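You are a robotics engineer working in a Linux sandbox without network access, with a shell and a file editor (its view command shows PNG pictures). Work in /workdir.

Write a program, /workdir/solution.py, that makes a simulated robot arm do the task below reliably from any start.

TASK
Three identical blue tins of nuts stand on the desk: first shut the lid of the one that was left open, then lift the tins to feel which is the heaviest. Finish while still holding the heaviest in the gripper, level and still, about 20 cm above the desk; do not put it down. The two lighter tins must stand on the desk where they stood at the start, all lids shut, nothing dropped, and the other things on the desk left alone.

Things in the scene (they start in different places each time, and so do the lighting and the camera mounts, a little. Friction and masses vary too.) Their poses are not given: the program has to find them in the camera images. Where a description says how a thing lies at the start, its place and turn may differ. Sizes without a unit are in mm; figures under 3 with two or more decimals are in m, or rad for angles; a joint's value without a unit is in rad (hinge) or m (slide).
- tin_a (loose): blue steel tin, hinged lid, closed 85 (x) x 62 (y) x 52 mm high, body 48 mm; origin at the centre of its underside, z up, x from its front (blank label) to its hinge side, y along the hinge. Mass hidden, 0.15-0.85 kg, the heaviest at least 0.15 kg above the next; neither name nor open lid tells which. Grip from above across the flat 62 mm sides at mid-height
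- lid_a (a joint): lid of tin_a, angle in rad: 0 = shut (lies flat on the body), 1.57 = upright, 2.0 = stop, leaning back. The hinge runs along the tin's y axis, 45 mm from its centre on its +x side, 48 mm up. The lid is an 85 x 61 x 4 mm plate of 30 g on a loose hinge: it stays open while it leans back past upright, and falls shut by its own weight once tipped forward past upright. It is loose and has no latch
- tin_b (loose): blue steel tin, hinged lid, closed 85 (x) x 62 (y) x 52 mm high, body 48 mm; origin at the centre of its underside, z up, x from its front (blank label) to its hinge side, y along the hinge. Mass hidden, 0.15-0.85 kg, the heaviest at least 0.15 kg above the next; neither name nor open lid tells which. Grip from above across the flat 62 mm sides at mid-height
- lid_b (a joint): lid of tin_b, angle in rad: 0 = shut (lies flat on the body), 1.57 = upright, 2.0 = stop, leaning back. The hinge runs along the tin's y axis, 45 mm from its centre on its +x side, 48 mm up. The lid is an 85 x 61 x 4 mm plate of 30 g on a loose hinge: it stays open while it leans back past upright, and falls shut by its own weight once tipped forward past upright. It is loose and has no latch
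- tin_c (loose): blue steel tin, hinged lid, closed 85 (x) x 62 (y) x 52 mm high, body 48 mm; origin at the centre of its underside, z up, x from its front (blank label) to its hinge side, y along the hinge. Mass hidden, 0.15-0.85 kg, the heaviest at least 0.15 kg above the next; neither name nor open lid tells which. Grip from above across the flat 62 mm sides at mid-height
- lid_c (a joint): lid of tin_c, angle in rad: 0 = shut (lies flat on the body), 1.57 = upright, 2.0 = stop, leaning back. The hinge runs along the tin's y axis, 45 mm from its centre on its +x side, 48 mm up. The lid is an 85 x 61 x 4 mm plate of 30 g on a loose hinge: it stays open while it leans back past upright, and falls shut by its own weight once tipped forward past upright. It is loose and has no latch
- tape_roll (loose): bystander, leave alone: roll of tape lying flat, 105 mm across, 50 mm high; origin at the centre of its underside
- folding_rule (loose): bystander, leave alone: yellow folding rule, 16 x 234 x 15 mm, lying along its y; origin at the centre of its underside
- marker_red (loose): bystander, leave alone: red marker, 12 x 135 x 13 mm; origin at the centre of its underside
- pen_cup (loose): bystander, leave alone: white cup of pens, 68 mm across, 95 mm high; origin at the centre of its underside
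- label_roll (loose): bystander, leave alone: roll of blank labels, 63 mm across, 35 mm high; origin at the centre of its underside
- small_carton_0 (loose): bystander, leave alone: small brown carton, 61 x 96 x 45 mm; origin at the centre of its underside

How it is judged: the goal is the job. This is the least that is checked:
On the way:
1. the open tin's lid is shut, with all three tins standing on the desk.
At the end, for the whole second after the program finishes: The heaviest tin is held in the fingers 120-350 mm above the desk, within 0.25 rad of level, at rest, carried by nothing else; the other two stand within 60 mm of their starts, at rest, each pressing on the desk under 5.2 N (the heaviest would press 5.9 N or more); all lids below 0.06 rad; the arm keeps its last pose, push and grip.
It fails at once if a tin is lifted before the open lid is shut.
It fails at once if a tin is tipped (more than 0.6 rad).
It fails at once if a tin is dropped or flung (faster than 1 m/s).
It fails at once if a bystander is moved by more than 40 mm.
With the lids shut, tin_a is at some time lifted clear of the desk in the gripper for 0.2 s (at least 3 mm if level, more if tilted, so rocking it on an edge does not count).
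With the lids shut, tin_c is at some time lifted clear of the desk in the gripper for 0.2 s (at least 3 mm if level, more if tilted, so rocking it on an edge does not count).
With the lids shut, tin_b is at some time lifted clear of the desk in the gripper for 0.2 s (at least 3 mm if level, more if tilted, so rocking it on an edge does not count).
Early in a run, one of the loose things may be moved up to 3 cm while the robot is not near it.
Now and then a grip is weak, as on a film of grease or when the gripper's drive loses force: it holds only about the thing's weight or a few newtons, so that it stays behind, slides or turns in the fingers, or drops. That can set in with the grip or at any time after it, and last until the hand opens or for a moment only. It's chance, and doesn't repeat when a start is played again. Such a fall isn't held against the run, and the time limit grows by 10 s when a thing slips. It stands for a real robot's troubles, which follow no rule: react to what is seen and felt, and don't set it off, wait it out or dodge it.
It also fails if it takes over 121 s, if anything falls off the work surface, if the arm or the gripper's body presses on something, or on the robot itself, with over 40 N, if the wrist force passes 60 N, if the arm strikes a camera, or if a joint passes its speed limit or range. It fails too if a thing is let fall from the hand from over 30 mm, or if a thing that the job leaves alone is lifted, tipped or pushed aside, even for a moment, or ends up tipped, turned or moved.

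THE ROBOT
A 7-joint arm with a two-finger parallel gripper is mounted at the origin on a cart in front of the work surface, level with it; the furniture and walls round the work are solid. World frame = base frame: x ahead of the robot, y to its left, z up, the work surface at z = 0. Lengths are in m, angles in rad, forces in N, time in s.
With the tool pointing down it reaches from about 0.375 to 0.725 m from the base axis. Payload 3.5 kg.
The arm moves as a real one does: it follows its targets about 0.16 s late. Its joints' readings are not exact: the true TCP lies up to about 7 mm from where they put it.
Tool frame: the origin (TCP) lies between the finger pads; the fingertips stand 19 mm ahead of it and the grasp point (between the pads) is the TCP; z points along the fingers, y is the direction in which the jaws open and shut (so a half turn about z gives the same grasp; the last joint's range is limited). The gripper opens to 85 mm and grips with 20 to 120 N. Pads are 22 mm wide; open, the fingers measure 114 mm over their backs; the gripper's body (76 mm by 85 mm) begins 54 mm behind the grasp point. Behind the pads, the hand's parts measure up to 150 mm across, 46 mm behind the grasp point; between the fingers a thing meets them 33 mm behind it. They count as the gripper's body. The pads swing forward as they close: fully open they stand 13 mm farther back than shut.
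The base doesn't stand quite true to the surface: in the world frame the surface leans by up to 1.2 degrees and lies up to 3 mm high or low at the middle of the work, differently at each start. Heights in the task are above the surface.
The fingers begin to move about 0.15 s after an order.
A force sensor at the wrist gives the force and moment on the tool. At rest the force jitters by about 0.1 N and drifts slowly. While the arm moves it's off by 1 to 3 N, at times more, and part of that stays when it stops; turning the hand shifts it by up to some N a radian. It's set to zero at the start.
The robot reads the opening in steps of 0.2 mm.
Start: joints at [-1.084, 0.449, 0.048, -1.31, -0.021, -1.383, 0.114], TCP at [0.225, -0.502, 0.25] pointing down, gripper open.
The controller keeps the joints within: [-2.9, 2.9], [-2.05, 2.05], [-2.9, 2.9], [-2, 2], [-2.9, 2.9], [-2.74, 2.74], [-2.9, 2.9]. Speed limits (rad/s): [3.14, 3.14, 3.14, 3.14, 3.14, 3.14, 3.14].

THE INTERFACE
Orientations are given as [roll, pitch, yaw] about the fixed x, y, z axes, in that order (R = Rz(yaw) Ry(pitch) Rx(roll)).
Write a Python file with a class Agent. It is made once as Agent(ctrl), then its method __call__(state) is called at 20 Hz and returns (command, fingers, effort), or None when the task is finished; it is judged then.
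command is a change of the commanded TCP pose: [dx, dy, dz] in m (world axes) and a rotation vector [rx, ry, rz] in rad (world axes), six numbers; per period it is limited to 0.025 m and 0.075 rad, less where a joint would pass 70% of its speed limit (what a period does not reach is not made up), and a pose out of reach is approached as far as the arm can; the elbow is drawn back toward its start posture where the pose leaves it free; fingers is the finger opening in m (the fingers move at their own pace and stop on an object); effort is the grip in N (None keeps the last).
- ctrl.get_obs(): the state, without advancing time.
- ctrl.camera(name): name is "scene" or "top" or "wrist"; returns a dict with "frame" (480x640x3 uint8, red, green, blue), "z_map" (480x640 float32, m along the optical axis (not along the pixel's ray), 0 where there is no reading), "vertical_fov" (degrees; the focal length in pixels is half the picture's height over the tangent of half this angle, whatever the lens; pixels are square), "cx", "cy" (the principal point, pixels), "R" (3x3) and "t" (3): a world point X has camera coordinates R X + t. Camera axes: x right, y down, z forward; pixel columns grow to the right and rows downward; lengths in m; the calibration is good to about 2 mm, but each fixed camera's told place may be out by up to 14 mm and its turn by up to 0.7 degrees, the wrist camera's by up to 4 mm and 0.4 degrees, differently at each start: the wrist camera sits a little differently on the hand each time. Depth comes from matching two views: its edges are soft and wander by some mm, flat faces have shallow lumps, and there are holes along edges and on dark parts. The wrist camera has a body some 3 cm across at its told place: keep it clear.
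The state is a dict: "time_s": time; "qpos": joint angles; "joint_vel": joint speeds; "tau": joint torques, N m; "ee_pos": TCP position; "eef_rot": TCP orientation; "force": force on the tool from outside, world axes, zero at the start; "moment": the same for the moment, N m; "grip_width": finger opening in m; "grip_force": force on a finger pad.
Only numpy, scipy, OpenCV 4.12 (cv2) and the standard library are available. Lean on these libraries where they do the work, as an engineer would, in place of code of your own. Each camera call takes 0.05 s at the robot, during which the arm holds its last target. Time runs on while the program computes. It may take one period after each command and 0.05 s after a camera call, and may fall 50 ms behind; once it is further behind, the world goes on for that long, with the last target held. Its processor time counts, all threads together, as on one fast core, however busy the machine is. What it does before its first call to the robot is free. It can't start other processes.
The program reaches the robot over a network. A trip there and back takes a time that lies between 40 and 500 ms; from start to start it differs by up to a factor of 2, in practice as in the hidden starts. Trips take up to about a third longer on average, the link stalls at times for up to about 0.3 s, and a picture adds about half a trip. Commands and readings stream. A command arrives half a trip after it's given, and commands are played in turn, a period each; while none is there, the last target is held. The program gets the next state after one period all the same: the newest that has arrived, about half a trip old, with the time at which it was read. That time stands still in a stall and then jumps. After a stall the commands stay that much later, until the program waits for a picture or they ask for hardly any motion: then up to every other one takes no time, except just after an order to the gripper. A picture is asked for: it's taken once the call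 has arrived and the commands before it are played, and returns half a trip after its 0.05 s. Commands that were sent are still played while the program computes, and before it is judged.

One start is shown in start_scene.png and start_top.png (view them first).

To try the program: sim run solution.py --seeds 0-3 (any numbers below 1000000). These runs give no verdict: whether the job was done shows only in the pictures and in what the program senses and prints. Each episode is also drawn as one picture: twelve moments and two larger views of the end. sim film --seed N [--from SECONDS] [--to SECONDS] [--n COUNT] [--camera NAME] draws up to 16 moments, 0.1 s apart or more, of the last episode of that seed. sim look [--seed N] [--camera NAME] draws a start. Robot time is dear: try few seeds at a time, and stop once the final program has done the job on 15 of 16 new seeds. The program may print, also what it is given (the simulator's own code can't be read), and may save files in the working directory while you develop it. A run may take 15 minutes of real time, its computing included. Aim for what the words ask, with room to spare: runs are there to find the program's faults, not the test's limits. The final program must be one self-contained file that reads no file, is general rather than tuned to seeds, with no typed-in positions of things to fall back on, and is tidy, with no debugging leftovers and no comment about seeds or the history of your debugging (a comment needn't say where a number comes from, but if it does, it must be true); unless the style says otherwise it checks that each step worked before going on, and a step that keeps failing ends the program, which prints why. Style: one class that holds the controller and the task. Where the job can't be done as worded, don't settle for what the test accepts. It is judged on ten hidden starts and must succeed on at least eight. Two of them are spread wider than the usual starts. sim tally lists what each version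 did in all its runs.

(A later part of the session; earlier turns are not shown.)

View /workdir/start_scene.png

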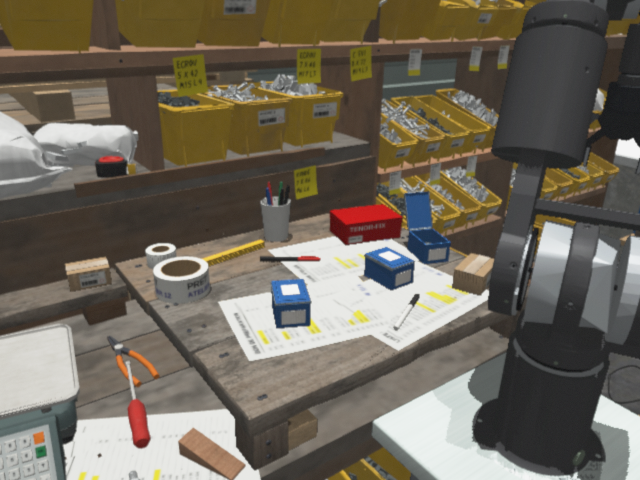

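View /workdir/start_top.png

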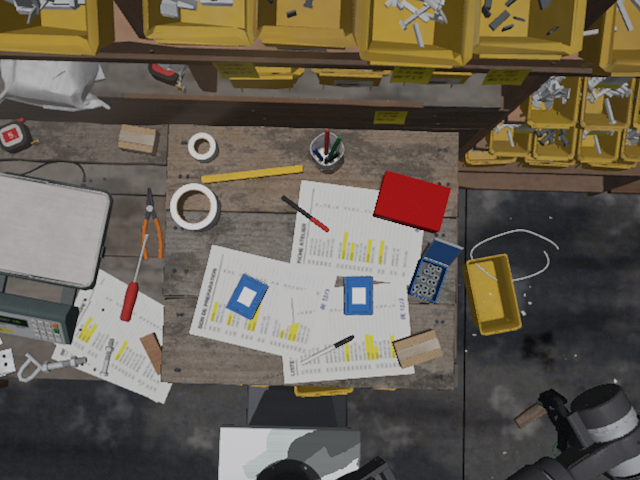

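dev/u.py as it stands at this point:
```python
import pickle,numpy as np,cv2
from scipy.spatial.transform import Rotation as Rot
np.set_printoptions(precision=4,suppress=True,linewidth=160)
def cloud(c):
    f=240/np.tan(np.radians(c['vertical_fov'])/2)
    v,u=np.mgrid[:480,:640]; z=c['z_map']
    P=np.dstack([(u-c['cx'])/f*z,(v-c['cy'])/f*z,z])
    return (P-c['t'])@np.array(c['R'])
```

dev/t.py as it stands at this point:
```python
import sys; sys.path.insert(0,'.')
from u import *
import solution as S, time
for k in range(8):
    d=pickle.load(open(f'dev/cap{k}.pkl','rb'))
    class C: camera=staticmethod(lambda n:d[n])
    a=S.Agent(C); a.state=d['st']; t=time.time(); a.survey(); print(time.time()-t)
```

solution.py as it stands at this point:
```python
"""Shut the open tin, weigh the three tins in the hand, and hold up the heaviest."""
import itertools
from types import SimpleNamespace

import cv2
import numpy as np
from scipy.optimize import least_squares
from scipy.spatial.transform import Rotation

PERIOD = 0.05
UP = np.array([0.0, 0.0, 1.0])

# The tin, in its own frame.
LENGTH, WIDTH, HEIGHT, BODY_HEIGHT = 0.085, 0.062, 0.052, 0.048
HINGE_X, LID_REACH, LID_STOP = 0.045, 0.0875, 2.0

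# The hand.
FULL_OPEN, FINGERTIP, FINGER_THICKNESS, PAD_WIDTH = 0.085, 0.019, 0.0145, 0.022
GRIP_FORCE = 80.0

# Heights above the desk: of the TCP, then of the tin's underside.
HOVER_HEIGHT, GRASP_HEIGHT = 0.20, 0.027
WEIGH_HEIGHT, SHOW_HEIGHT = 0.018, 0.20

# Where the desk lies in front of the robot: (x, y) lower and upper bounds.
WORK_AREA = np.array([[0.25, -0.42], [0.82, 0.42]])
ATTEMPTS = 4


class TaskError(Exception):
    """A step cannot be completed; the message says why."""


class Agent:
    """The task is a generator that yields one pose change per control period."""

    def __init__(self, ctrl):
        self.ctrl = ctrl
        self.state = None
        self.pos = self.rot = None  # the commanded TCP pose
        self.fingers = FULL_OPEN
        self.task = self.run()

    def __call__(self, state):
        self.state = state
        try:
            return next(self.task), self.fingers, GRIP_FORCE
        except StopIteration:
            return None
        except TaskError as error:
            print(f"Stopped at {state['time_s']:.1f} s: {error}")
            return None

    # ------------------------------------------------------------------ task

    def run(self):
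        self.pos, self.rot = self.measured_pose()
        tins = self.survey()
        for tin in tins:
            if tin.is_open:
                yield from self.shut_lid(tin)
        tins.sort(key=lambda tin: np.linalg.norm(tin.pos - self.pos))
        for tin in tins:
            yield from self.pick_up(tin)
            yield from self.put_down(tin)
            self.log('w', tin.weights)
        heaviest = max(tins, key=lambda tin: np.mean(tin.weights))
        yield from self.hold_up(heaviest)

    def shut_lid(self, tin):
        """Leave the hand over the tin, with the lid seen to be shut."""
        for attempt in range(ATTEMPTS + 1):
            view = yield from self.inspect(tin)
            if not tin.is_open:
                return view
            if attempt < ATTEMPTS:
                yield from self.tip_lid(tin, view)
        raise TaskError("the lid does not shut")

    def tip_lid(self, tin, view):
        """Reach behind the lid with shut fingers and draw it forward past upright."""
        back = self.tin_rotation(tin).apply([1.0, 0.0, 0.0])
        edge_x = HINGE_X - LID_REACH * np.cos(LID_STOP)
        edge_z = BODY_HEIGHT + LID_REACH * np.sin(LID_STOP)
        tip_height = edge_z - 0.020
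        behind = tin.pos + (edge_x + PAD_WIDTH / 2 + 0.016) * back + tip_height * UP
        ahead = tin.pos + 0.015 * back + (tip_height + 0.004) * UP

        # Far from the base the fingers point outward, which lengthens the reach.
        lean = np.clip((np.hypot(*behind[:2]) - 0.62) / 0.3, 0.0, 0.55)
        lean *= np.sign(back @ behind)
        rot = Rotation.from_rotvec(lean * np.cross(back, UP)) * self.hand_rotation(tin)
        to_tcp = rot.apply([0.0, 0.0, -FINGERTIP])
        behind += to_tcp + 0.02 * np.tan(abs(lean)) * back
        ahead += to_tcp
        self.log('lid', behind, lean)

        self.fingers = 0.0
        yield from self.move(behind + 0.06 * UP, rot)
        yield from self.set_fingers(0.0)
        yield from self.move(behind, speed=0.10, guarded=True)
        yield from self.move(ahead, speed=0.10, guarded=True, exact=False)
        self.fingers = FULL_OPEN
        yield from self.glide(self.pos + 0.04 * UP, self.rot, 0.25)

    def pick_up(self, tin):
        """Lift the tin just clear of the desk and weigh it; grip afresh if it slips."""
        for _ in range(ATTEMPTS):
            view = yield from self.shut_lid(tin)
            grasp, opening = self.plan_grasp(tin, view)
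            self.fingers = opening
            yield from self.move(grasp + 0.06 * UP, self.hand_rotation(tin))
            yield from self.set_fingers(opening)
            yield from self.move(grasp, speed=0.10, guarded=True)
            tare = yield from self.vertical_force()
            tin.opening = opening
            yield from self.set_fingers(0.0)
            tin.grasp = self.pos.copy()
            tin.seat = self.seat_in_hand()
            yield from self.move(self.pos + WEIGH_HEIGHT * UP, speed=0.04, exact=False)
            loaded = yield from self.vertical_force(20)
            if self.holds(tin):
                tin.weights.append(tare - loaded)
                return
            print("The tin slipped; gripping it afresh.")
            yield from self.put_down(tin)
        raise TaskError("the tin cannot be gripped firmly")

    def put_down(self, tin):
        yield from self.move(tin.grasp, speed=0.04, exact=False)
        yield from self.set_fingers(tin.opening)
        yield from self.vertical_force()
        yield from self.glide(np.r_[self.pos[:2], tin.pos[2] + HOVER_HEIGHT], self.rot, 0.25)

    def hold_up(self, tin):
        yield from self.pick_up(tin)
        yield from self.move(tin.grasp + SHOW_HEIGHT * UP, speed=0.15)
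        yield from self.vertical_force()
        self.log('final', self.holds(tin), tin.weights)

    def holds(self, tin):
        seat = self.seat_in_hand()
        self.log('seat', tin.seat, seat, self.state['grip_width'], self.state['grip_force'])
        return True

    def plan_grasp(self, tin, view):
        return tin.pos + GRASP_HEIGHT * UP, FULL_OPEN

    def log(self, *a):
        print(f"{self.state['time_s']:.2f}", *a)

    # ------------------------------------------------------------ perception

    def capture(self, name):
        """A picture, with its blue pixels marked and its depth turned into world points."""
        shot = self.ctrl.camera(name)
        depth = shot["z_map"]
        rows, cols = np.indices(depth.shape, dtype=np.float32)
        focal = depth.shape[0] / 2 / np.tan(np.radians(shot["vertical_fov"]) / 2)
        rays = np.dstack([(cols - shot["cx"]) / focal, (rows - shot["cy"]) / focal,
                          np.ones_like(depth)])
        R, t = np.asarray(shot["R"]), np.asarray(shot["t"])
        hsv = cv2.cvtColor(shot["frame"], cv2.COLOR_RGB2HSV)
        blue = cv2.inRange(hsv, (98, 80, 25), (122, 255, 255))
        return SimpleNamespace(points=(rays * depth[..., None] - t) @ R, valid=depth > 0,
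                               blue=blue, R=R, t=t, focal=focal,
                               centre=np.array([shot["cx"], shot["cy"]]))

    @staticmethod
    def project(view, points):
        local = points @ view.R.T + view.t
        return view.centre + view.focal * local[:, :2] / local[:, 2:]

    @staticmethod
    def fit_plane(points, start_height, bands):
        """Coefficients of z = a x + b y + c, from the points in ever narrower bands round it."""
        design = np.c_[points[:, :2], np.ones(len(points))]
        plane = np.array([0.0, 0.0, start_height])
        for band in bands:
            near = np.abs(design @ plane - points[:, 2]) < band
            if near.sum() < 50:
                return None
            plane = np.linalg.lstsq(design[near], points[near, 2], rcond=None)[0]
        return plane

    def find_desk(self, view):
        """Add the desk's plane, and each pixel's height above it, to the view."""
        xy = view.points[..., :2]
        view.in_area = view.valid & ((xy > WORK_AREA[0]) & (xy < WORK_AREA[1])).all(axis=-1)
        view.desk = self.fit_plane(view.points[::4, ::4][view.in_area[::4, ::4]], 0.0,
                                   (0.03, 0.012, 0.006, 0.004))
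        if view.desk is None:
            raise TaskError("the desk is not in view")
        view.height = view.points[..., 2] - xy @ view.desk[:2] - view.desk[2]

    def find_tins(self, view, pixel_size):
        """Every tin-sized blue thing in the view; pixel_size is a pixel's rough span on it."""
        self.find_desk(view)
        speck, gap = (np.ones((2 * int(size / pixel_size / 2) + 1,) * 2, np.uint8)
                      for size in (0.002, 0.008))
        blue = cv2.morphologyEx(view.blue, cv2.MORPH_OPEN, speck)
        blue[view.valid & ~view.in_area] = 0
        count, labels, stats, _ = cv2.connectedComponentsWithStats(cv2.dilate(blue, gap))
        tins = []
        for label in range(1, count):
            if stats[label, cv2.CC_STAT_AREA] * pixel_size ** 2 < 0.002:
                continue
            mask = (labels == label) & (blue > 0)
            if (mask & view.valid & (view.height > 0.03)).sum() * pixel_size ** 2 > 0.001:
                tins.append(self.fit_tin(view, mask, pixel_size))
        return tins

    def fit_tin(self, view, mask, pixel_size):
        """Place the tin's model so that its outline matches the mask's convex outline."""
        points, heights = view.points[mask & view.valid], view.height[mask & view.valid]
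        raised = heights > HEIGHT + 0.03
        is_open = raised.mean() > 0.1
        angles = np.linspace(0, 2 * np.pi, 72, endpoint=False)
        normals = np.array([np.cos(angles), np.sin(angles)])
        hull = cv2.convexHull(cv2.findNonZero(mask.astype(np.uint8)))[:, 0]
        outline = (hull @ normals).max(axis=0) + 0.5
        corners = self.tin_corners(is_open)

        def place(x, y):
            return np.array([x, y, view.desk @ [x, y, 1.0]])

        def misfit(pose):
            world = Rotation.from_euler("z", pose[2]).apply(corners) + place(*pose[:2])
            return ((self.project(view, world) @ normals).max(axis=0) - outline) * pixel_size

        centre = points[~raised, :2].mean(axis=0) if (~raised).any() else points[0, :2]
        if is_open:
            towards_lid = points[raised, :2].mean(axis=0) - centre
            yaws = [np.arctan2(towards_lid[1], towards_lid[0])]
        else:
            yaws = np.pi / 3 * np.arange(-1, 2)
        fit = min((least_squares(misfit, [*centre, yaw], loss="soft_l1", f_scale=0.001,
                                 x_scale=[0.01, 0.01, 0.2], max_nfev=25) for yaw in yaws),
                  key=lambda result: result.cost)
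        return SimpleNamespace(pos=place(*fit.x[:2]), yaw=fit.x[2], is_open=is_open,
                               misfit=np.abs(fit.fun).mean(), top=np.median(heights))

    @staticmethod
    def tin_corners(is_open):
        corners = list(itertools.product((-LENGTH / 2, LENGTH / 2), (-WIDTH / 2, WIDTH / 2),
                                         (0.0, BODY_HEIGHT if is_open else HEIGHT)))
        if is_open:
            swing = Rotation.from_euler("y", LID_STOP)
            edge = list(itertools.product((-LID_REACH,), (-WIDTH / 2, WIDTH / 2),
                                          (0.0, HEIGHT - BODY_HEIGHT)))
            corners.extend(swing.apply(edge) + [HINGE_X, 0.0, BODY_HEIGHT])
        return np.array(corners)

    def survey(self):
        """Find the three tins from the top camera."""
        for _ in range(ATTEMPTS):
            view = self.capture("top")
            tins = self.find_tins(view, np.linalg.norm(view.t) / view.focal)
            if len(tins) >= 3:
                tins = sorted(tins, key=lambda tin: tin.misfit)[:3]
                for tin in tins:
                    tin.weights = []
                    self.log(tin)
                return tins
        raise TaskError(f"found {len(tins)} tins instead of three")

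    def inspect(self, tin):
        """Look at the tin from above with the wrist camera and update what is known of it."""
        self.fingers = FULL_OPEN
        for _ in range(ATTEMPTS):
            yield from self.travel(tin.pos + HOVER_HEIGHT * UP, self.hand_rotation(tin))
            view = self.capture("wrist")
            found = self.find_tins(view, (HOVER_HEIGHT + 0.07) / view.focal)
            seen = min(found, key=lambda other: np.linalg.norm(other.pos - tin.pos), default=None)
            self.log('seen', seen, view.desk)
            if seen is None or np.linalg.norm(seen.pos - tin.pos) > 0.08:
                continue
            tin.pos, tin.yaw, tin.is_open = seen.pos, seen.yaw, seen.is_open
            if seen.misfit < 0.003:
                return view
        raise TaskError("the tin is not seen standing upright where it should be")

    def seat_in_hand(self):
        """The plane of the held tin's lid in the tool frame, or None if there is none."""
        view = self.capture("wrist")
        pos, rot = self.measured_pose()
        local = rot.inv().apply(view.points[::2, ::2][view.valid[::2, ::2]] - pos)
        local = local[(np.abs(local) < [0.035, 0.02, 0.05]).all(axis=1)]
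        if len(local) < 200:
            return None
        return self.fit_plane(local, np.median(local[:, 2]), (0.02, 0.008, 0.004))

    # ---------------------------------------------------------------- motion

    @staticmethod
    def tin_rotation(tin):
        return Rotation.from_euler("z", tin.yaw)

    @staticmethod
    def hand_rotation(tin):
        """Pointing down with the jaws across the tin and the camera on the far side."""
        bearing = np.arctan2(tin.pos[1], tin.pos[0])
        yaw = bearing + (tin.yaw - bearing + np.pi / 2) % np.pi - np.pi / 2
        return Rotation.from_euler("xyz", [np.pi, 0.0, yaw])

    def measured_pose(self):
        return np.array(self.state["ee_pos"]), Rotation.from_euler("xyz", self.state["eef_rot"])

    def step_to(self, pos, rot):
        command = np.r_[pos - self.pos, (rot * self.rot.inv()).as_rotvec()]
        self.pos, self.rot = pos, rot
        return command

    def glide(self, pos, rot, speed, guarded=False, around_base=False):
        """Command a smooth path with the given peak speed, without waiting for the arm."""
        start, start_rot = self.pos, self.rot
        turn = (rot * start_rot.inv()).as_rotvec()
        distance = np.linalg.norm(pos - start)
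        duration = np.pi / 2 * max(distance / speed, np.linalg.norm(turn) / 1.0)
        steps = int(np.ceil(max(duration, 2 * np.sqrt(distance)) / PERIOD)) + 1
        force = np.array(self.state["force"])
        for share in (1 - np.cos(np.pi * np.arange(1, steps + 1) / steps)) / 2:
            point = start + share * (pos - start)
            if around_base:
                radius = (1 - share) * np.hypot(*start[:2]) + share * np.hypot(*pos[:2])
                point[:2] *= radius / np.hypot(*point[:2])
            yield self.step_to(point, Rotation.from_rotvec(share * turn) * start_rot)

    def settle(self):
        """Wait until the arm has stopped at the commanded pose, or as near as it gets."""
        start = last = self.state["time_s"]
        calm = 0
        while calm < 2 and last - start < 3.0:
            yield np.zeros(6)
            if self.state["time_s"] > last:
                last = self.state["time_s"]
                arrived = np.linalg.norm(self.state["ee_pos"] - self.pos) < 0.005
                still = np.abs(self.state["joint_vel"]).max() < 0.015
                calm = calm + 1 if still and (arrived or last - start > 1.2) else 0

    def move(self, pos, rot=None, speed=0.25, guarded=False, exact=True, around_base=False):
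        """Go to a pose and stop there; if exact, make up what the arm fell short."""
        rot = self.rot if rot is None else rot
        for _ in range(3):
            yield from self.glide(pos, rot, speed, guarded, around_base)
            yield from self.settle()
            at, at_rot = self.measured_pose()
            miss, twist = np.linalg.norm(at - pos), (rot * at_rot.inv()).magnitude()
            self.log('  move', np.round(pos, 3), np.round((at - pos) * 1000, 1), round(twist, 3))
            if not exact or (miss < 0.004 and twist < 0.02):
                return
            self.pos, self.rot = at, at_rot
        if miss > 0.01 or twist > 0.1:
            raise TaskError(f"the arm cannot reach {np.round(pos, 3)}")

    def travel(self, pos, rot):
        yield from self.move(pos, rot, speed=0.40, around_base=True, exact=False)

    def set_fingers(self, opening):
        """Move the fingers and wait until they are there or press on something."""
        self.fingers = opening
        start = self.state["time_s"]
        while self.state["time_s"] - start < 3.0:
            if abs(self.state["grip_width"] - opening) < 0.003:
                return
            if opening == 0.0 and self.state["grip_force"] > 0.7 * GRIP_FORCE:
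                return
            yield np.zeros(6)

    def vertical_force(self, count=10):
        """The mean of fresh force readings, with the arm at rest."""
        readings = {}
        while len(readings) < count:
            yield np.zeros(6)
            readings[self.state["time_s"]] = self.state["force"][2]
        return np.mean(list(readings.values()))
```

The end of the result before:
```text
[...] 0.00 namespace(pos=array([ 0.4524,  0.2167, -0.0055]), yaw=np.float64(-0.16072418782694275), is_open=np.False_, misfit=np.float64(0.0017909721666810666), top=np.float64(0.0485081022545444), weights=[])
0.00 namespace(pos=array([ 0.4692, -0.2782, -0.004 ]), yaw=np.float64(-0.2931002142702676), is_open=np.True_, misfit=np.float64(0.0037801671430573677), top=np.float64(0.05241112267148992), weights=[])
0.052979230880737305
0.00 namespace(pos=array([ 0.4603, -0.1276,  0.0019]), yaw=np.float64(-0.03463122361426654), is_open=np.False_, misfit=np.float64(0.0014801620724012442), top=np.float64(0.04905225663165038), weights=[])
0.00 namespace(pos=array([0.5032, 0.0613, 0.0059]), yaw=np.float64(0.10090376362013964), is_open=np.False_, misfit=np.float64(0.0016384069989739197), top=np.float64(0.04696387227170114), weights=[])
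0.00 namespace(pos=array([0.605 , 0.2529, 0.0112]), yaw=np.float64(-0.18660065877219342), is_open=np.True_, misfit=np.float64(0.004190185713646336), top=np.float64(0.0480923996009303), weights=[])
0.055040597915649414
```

```bash
cd /workdir; cat > dev/t.py <<'E'
import sys; sys.path.insert(0,'.')
from u import *
import solution as S, time
o=[]
for k in range(8):
    d=pickle.load(open(f'dev/cap{k}.pkl','rb'))
    class C: camera=staticmethod(lambda n:d[n])
    a=S.Agent(C); a.log=lambda *x:0; a.state=d['st']; tins=a.survey()
    t=[t for t in tins if t.is_open][0]
    row=[]
    for n in('top','scene'):
        v=a.capture(n); p=a.project(v,a.tin_rotation(t).apply(a.tin_corners(True))+t.pos)
        c=p.mean(0).astype(int); im=d[n]['frame'][...,::-1].copy(); 
        im=cv2.resize(im,None,fx=4,fy=4); 
        cs,_=cv2.findContours(cv2.resize(v.blue,None,fx=4,fy=4,interpolation=0),cv2.RETR_LIST,cv2.CHAIN_APPROX_NONE); cv2.drawContours(im,cs,-1,(0,255,0),1)
        for q in p: cv2.circle(im,tuple(((q+.5)*4).astype(int)),3,(0,0,255),-1)
        row.append(im[c[1]*4-200:c[1]*4+200,c[0]*4-120:c[0]*4+120])
    o.append(np.vstack(row))
cv2.imwrite('dev/o.png',np.hstack(o))
E
python3 dev/t.py
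```

View /workdir/dev/o.png

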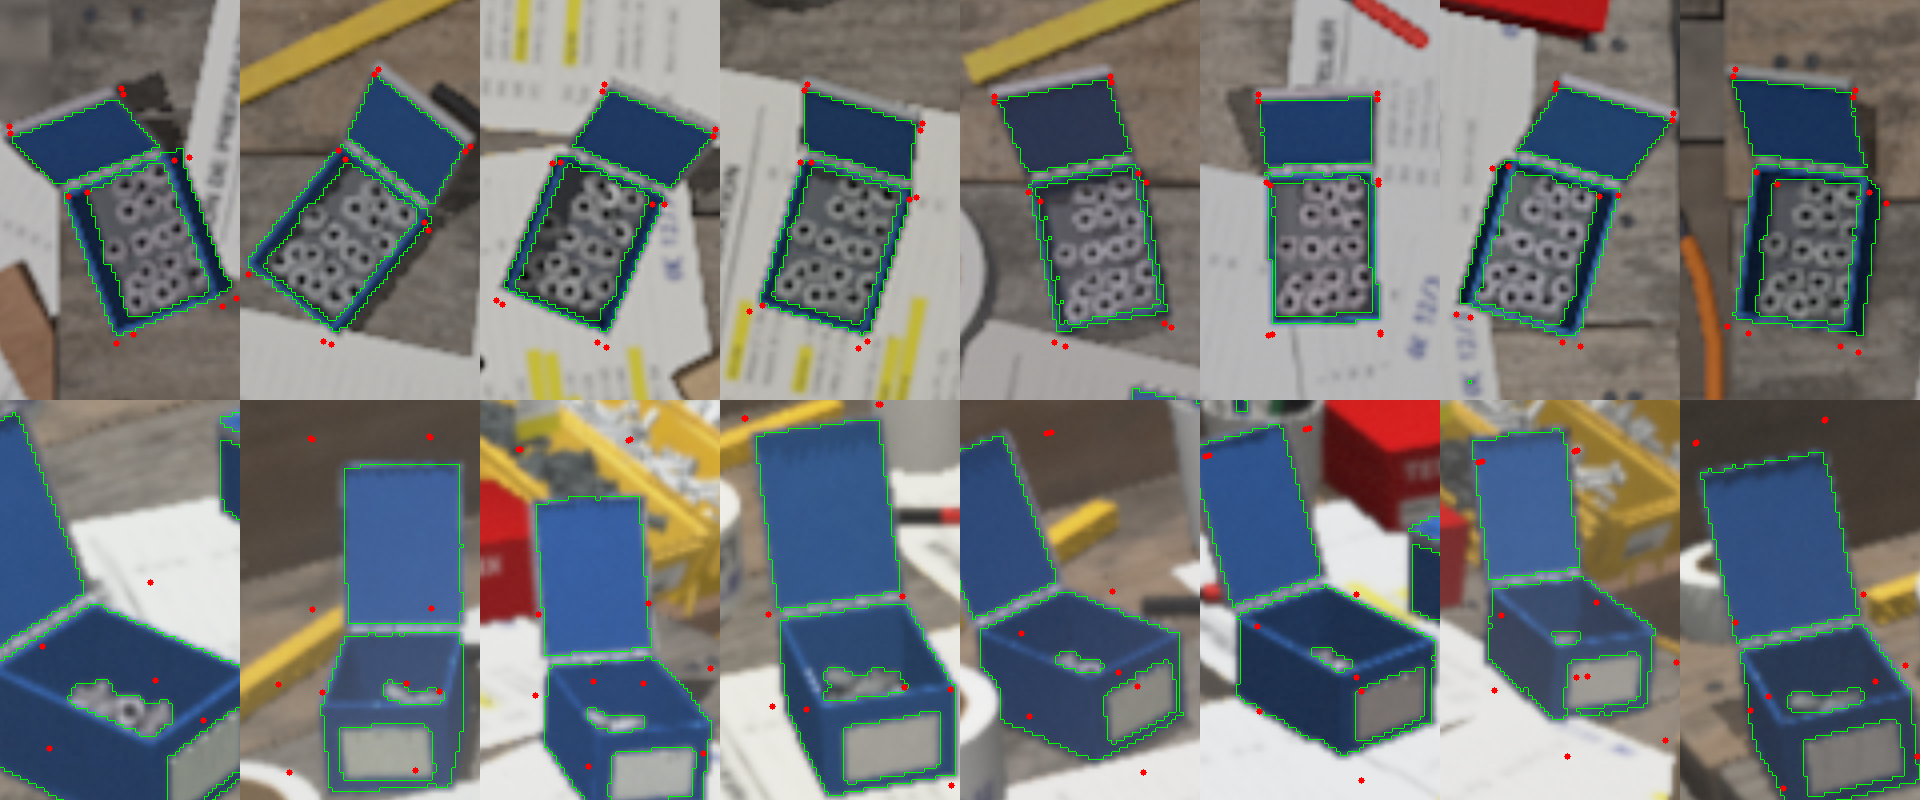

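```bash
cd /workdir; python3 - <<'E'
s=open('solution.py').read()
s=s.replace('''        corners = self.tin_corners(is_open)

''','''
''').replace('''apply(corners) + place(*pose[:2])''','''apply(self.tin_corners(*pose[3:]))
            world += place(*pose[:2])''')
s=s.replace('''            yaws = [np.arctan2(towards_lid[1], towards_lid[0])]
        else:
            yaws = np.pi / 3 * np.arange(-1, 2)
        fit = min((least_squares(misfit, [*centre, yaw], loss="soft_l1", f_scale=0.001,
                                 x_scale=[0.01, 0.01, 0.2], max_nfev=25) for yaw in yaws),
                  key=lambda result: result.cost)''','''            guesses = [[*centre, np.arctan2(towards_lid[1], towards_lid[0]), LID_STOP]]
        else:
            guesses = [[*centre, yaw] for yaw in (-np.pi / 3, 0.0, np.pi / 3)]
        fit = min((least_squares(misfit, guess, loss="soft_l1", f_scale=0.001, x_scale="jac",
                                 max_nfev=25) for guess in guesses),
                  key=lambda result: result.cost)''').replace("top=np.median(heights))","top=np.median(heights), x=fit.x)")
a=s.index("    def tin_corners"); b=s.index("    def survey")
s=s[:a]+'''    def tin_corners(lid_angle=None):
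        """The corners of a shut tin or, given the lid's angle, of an open one."""
        sides = (-WIDTH / 2, WIDTH / 2)
        top = HEIGHT if lid_angle is None else BODY_HEIGHT
        corners = list(itertools.product((-LENGTH / 2, LENGTH / 2), sides, (0.0, top)))
        if lid_angle is not None:
            corners += [(HINGE_X - LID_REACH * np.cos(lid_angle), y,
                         BODY_HEIGHT + LID_REACH * np.sin(lid_angle)) for y in sides]
        return np.array(corners)

'''+s[b:]
s=s.replace("0.045, 0.0875, 2.0","0.045, 0.085, 2.0").replace("(0.002, 0.008)","(0.001, 0.012)")
open('solution.py','w').write(s)
E
cat > dev/r.sh <<'E'
cd /workdir; cat solution.py dev/wrap.py > dev/run.py; sim run dev/run.py --seeds $1 | sed 's/np.float64//g;s/namespace//;s/array//g' | sed -E 's/([0-9]\.[0-9]{4})[0-9]+/\1/g'
E
sh dev/r.sh 0-1
```

```text
seed 0: ran (73.56 s, 0.13 s of it while the program computed)
  peaks (forces smoothed over 0.04 s; joint_speed as a share of its limit): {'wrist_N': 19.34, 'joint_speed': 0.34}
  printed:
    0.00 (pos=([ 0.4949, -0.1831,  0.0103]), yaw=(-0.3545), is_open=np.False_, misfit=(0.0018), top=(0.0489), x=([ 0.4949, -0.1831, -0.3546]), weights=[])
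    0.00 (pos=([0.4376, 0.0138, 0.0128]), yaw=(0.3098), is_open=np.False_, misfit=(0.0020), top=(0.0472), x=([0.4376, 0.0138, 0.3098]), weights=[])
    0.00 (pos=([0.6186, 0.0738, 0.0125]), yaw=(-0.5817), is_open=np.True_, misfit=(0.0132), top=(0.0529), x=([ 0.6186,  0.0738, -0.5818, -0.363 ]), weights=[])
    6.16   move [0.619 0.074 0.213] [-2.7 -1.9  1.6] 0.007
    6.16 seen (pos=([0.5869, 0.0825, 0.0101]), yaw=(-0.6860), is_open=np.True_, misfit=(0.0013), top=(0.0461), x=([ 0.5869,  0.0825, -0.686 ,  1.9317])) [-0.0014  0.0116  0.01  ]
    6.16 lid [0.6702 0.0143 0.1342] 0.1672
    8.00   move [0.67  0.014 0.194] [-2.8 -1.7  1.8] 0.007
    9.53   move [0.67  0.014 0.134] [-2.7 -2.   1.9] 0.007
    11.59   move [0.596 0.075 0.138] [-2.6 -2.1  1.6] 0.007
    13.24   move [0.587 0.082 0.21 ] [-3.  -0.4  1.9] 0.006
    13.24 seen (pos=([0.5865, 0.0828, 0.0101]), yaw=(-0.6761), is_open=np.False_, misfit=(0.0012), top=(0.0519), x=([ 0.5865,  0.0828, -0.6761])) [-0.0012  0.0123  0.0097]
    13.81   move [0.587 0.083 0.21 ] [-2.3 -2.1  1.7] 0.014
    13.81 seen (pos=([0.5866, 0.0827, 0.01  ]), yaw=(-0.6743), is_open=np.False_, misfit=(0.0012), top=(0.0519), x=([ 0.5866,  0.0827, -0.6744])) [-0.0013  0.0123  0.0098]
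    15.56   move [0.587 0.083 0.097] [-2.5 -2.   2.2] 0.007
    17.07   move [0.587 0.083 0.037] [-2.7 -1.9  1.9] 0.007
    19.73   move [0.587 0.083 0.055] [-2.8 -1.8  1.4] 0.007
    20.73 seat [ 0.0204  0.0106 -0.0236] [ 0.0215  0.0104 -0.0233] 0.0608 90.6484
    22.40   move [0.587 0.083 0.037] [-2.4 -2.   2.2] 0.006
    24.57 w [(3.9323)]
    29.20   move [0.438 0.014 0.213] [-2.7 -1.9  1.6] 0.007
    29.20 seen (pos=([0.4246, 0.0081, 0.0086]), yaw=(0.3119), is_open=np.False_, misfit=(0.0017), top=(0.0516), x=([0.4246, 0.0081, 0.312 ])) [-0.0035  0.0146  0.0099]
    31.42   move [0.425 0.008 0.096] [-2.7 -1.9  1.8] 0.007
    33.07   move [0.425 0.008 0.036] [-2.7 -1.9  1.8] 0.007
    35.67   move [0.425 0.008 0.054] [-3.  -1.9  1.3] 0.007
    36.67 seat [ 0.0065  0.0152 -0.0234] [ 0.0071  0.0143 -0.023 ] 0.0608 87.8004
    38.23   move [0.425 0.008 0.036] [-2.6 -1.9  2.2] 0.007
    40.44 w [(6.7049)]
    44.58   move [ 0.495 -0.183  0.21 ] [-2.8 -1.9  1.6] 0.007
    44.58 seen (pos=([ 0.4934, -0.1735,  0.007 ]), yaw=(-0.3486), is_open=np.False_, misfit=(0.0014), top=(0.0518), x=([ 0.4934, -0.1735, -0.3486])) [-0.0022  0.0175  0.0111]
    46.53   move [ 0.493 -0.174  0.094] [-2.8 -1.6  2.1] 0.007
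    48.14   move [ 0.493 -0.174  0.034] [-2.7 -1.9  1.8] 0.007
    50.73   move [ 0.493 -0.174  0.052] [-2.9 -1.9  1.2] 0.007
    51.81 seat [ 0.0194  0.0135 -0.0233] [ 0.0164  0.0136 -0.0234] 0.0608 88.0988
    53.37   move [ 0.493 -0.174  0.034] [-2.8 -2.   2. ] 0.007
    55.57 w [(2.0307)]
    59.67   move [0.425 0.008 0.209] [-2.6 -1.9  1.6] 0.007
    59.67 seen (pos=([0.4256, 0.0075, 0.0084]), yaw=(0.3095), is_open=np.False_, misfit=(0.0014), top=(0.0516), x=([0.4256, 0.0075, 0.3095])) [-0.0031  0.0147  0.0096]
    61.84   move [0.426 0.007 0.095] [-3.2 -2.   1.4] 0.006
    62.13   move [0.426 0.007 0.095] [-3.6 -2.   1.2] 0.006
    63.24   move [0.426 0.007 0.095] [ 4.2  2.1 -1. ] 0.005
    64.74   move [0.426 0.007 0.035] [-0.   0.   0.3] 0.0
    67.49   move [0.426 0.007 0.053] [-0.3  0.  -0.3] 0.001
    68.49 seat [ 0.0029  0.009  -0.025 ] [ 0.0072  0.0049 -0.0245] 0.0610 88.2545
    71.31   move [0.426 0.007 0.235] [-0.2 -0.  -0.3] 0.001
    71.81 seat [ 0.0029  0.009  -0.025 ] [ 0.0059  0.005  -0.0246] 0.0610 88.2513
    71.81 final True [(6.7049), (6.1819)]
    /workdir/dev/log_4710532167.pkl
seed 1: ran (71.15 s, 0.07 s of it while the program computed)
  peaks (forces smoothed over 0.04 s; joint_speed as a share of its limit): {'wrist_N': 15.57, 'joint_speed': 0.4}
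  printed:
    0.00 (pos=([0.4558, 0.1377, 0.0084]), yaw=(-0.3269), is_open=np.True_, misfit=(0.0010), top=(0.0546), x=([  0.4558,   0.1377,  -0.327 , -16.9349]), weights=[])
    0.00 (pos=([ 0.4312, -0.0119,  0.0077]), yaw=(0.3641), is_open=np.False_, misfit=(0.0018), top=(0.0483), x=([ 0.4312, -0.0119,  0.3641]), weights=[])
    0.00 (pos=([ 0.4649, -0.1415,  0.0059]), yaw=(0.1508), is_open=np.False_, misfit=(0.0024), top=(0.0452), x=([ 0.4649, -0.1415,  0.1509]), weights=[])
    6.14   move [0.456 0.138 0.208] [-1.8 -3.3  0.5] 0.005
    6.14 seen (pos=([0.4625, 0.1239, 0.0056]), yaw=(-0.3150), is_open=np.True_, misfit=(0.0012), top=(0.0764), x=([ 0.4625,  0.1239, -0.3151,  1.9317])) [-0.0184 -0.0045  0.0147]
    6.14 lid [0.5646 0.0906 0.1299] 0.0
    8.24   move [0.565 0.091 0.19 ] [-1.8 -3.2  0.6] 0.004
    9.93   move [0.565 0.091 0.13 ] [-1.8 -3.3  0.7] 0.005
    12.07   move [0.477 0.119 0.134] [-1.8 -3.4  0.5] 0.005
    13.63   move [0.462 0.124 0.206] [-1.9 -3.1  0.2] 0.005
    13.63 seen (pos=([0.4608, 0.1244, 0.0057]), yaw=(-0.3181), is_open=np.False_, misfit=(0.0016), top=(0.0519), x=([ 0.4608,  0.1244, -0.3182])) [-0.0189 -0.0035  0.0148]
    14.41   move [0.461 0.124 0.206] [-0.2 -3.8  0.6] 0.006
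    14.41 seen (pos=([0.4608, 0.1244, 0.0057]), yaw=(-0.3186), is_open=np.False_, misfit=(0.0016), top=(0.0519), x=([ 0.4608,  0.1244, -0.3187])) [-0.0188 -0.0035  0.0148]
    16.43   move [0.461 0.124 0.093] [-1.8 -3.2  1. ] 0.005
    18.02   move [0.461 0.124 0.033] [-1.8 -3.4  0.7] 0.005
    21.04   move [0.461 0.124 0.051] [-2.1 -3.3  0.1] 0.005
    22.06 seat [ 0.0303  0.0015 -0.0249] [ 0.0275  0.0013 -0.0248] 0.0610 88.7360
    23.93   move [0.461 0.124 0.033] [-1.8 -3.4  0.9] 0.005
    26.23 w [(3.6381)]
    28.18   move [ 0.431 -0.012  0.208] [-1.6 -3.9  0.8] 0.005
    28.18 seen (pos=([ 0.424 , -0.0482,  0.0063]), yaw=(0.3636), is_open=np.False_, misfit=(0.0021), top=(0.0516), x=([ 0.424 , -0.0482,  0.3636])) [-0.0191 -0.0006  0.0144]
    30.23   move [ 0.424 -0.048  0.093] [-1.8 -4.1  0.9] 0.005
    30.53   move [ 0.424 -0.048  0.093] [-1.9 -3.6  0.6] 0.005
    31.97   move [ 0.424 -0.048  0.093] [ 1.9  4.6 -1. ] 0.006
    33.59   move [ 0.424 -0.048  0.033] [-0.  -0.2  0.2] 0.0
    36.59   move [ 0.424 -0.048  0.051] [-0.3 -0.2 -0.3] 0.001
    37.61 seat [ 0.0282  0.006  -0.0252] [ 0.0242  0.0048 -0.0254] 0.0615 48.1623
    39.48   move [ 0.424 -0.048  0.033] [ 0.  -0.2  0.2] 0.0
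    41.77 w [(1.7864)]
    45.48   move [ 0.465 -0.142  0.206] [-0.1 -0.3  0. ] 0.0
    45.48 seen (pos=([ 0.4679, -0.1592,  0.006 ]), yaw=(0.1509), is_open=np.False_, misfit=(0.0016), top=(0.0518), x=([ 0.4679, -0.1592,  0.151 ])) [-0.0203  0.0007  0.0156]
    47.41   move [ 0.468 -0.159  0.093] [ 0.1 -0.4  0.7] 0.001
    49.03   move [ 0.468 -0.159  0.033] [-0.  -0.3  0.2] 0.0
    52.06   move [ 0.468 -0.159  0.051] [-0.2  0.1 -0.5] 0.001
    53.05 seat [ 0.0352  0.0106 -0.0251] [ 0.0339  0.0093 -0.025 ] 0.0610 90.8743
    54.95   move [ 0.468 -0.159  0.033] [ 0.3 -0.6  0.7] 0.003
    57.30 w [(7.4213)]
    58.00   move [ 0.468 -0.159  0.206] [-0.3 -0.2 -0.5] 0.001
    58.00 seen (pos=([ 0.4672, -0.1557,  0.0061]), yaw=(0.1494), is_open=np.False_, misfit=(0.0017), top=(0.0517), x=([ 0.4672, -0.1557,  0.1494])) [-0.0207  0.0007  0.0159]
    59.94   move [ 0.467 -0.156  0.093] [ 0.2 -0.4  0.6] 0.001
    61.55   move [ 0.467 -0.156  0.033] [-0.  -0.3  0.3] 0.0
    64.58   move [ 0.467 -0.156  0.051] [-0.2 -0.1 -0.3] 0.001
    65.56 seat [ 0.0335  0.0103 -0.0252] [ 0.034   0.0089 -0.0249] 0.0610 91.2754
    68.72   move [ 0.467 -0.156  0.233] [-0.2 -0.3 -0.2] 0.001
    69.20 seat [ 0.0335  0.0103 -0.0252] [ 0.034   0.0095 -0.0251] 0.0610 91.2764
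    69.20 final True [(7.4213), (6.7248)]
    /workdir/dev/log_4708420889.pkl
seed 0 drawn, picture: /workdir/pics/film_10_0.png
seed 1 drawn, picture: /workdir/pics/film_10_1.png
2 run
```

View /workdir/pics/film_10_0.png

```bash
cd /workdir; python3 -c "import matplotlib; print(matplotlib.__version__)"; cat > dev/p.py <<'E'
import sys
from u import *
ims=[];pi=[]
for f in sys.argv[1:]:
    rec,pics=pickle.load(open(f,'rb'))
    t=np.array([r[0]['time_s'] for r in rec]); H=480;W=1900
    im=np.full((H,W,3),255,'u1'); sx=(W-10)/t[-1]
    for y in range(-10,5): 
        cv2.line(im,(0,150-y*30),(W,150-y*30),(200,200,200) if y else (0,0,0)); cv2.putText(im,str(y),(0,150-y*30),0,.4,(0,0,0))
    for x in range(0,int(t[-1]),5): cv2.putText(im,str(x),(int(x*sx),H-5),0,.4,(0,0,0))
    def pl(v,c): cv2.polylines(im,[np.c_[t*sx,150-np.array(v)*30].astype('i4')],False,c,1,cv2.LINE_AA)
    pl([r[0]['force'][0] for r in rec],(180,180,255)); pl([r[0]['force'][1] for r in rec],(150,220,150))
    pl([r[0]['ee_pos'][2]*20-10 for r in rec],(0,140,255)); pl([r[0]['grip_width']*40-10 for r in rec],(255,0,255))
    pl([r[0]['force'][2] for r in rec],(200,0,0))
    ims.append(im)
    pi+=[cv2.resize(p[2]['frame'][...,::-1],(320,240)) for p in pics if p[0]=='wrist']
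cv2.imwrite('dev/f.png',np.vstack(ims))
while len(pi)%6: pi.append(pi[0]*0)
cv2.imwrite('dev/w.png',np.vstack([np.hstack(pi[i:i+6]) for i in range(0,len(pi),6)]))
E
python3 dev/p.py dev/log_4710532167.pkl dev/log_4708420889.pkl
```

View /workdir/dev/f.png

View /workdir/dev/w.png

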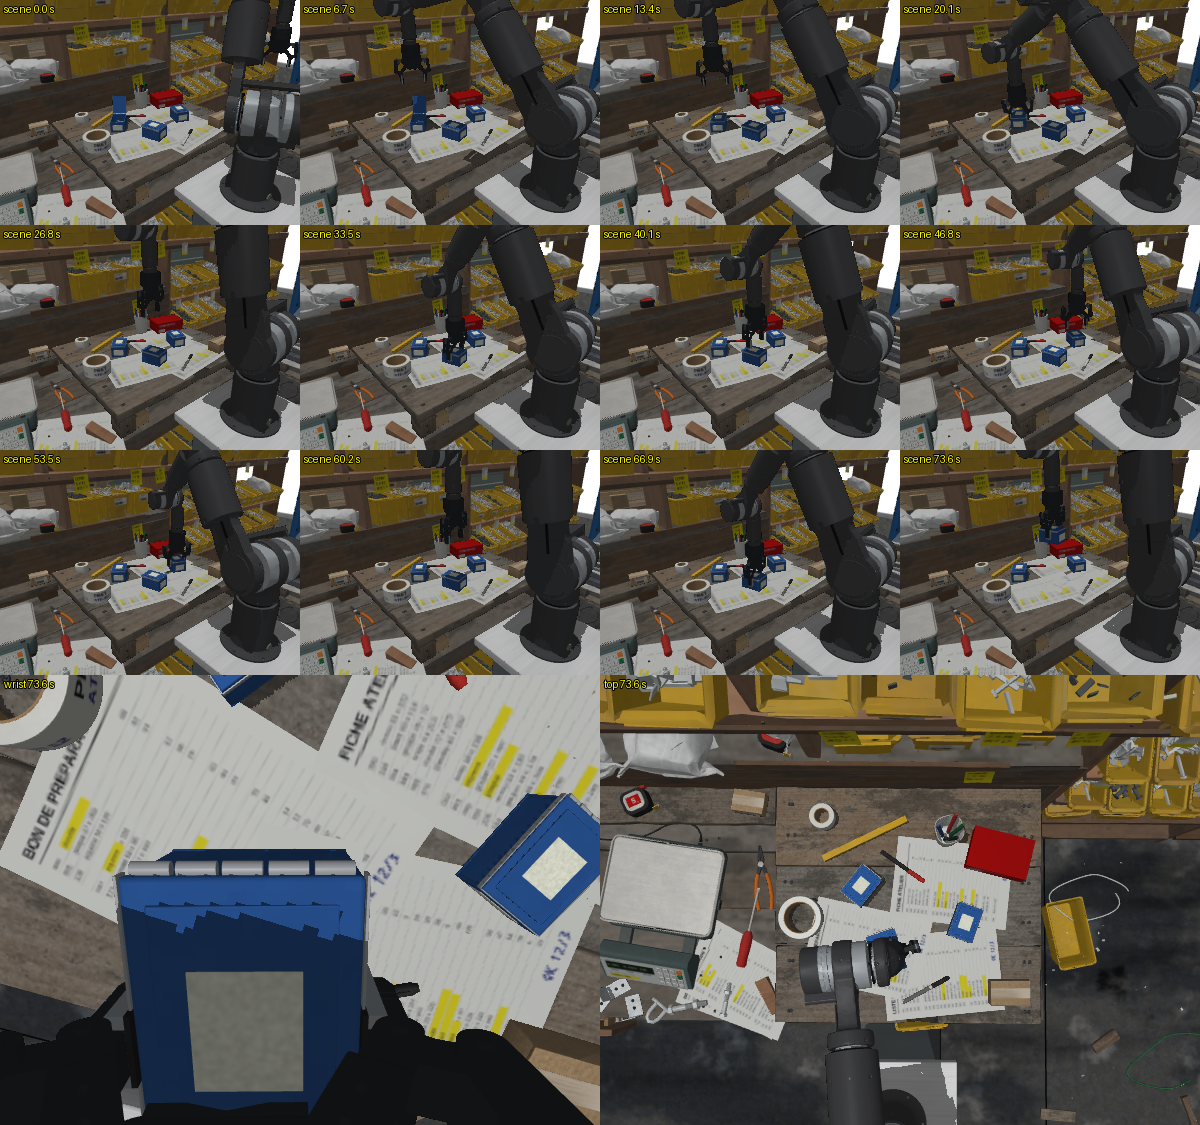

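```text
Traceback (most recent call last):
  File "<string>", line 1, in <module>
    import matplotlib; print(matplotlib.__version__)
    ^^^^^^^^^^^^^^^^^
ModuleNotFoundError: No module named 'matplotlib'
```

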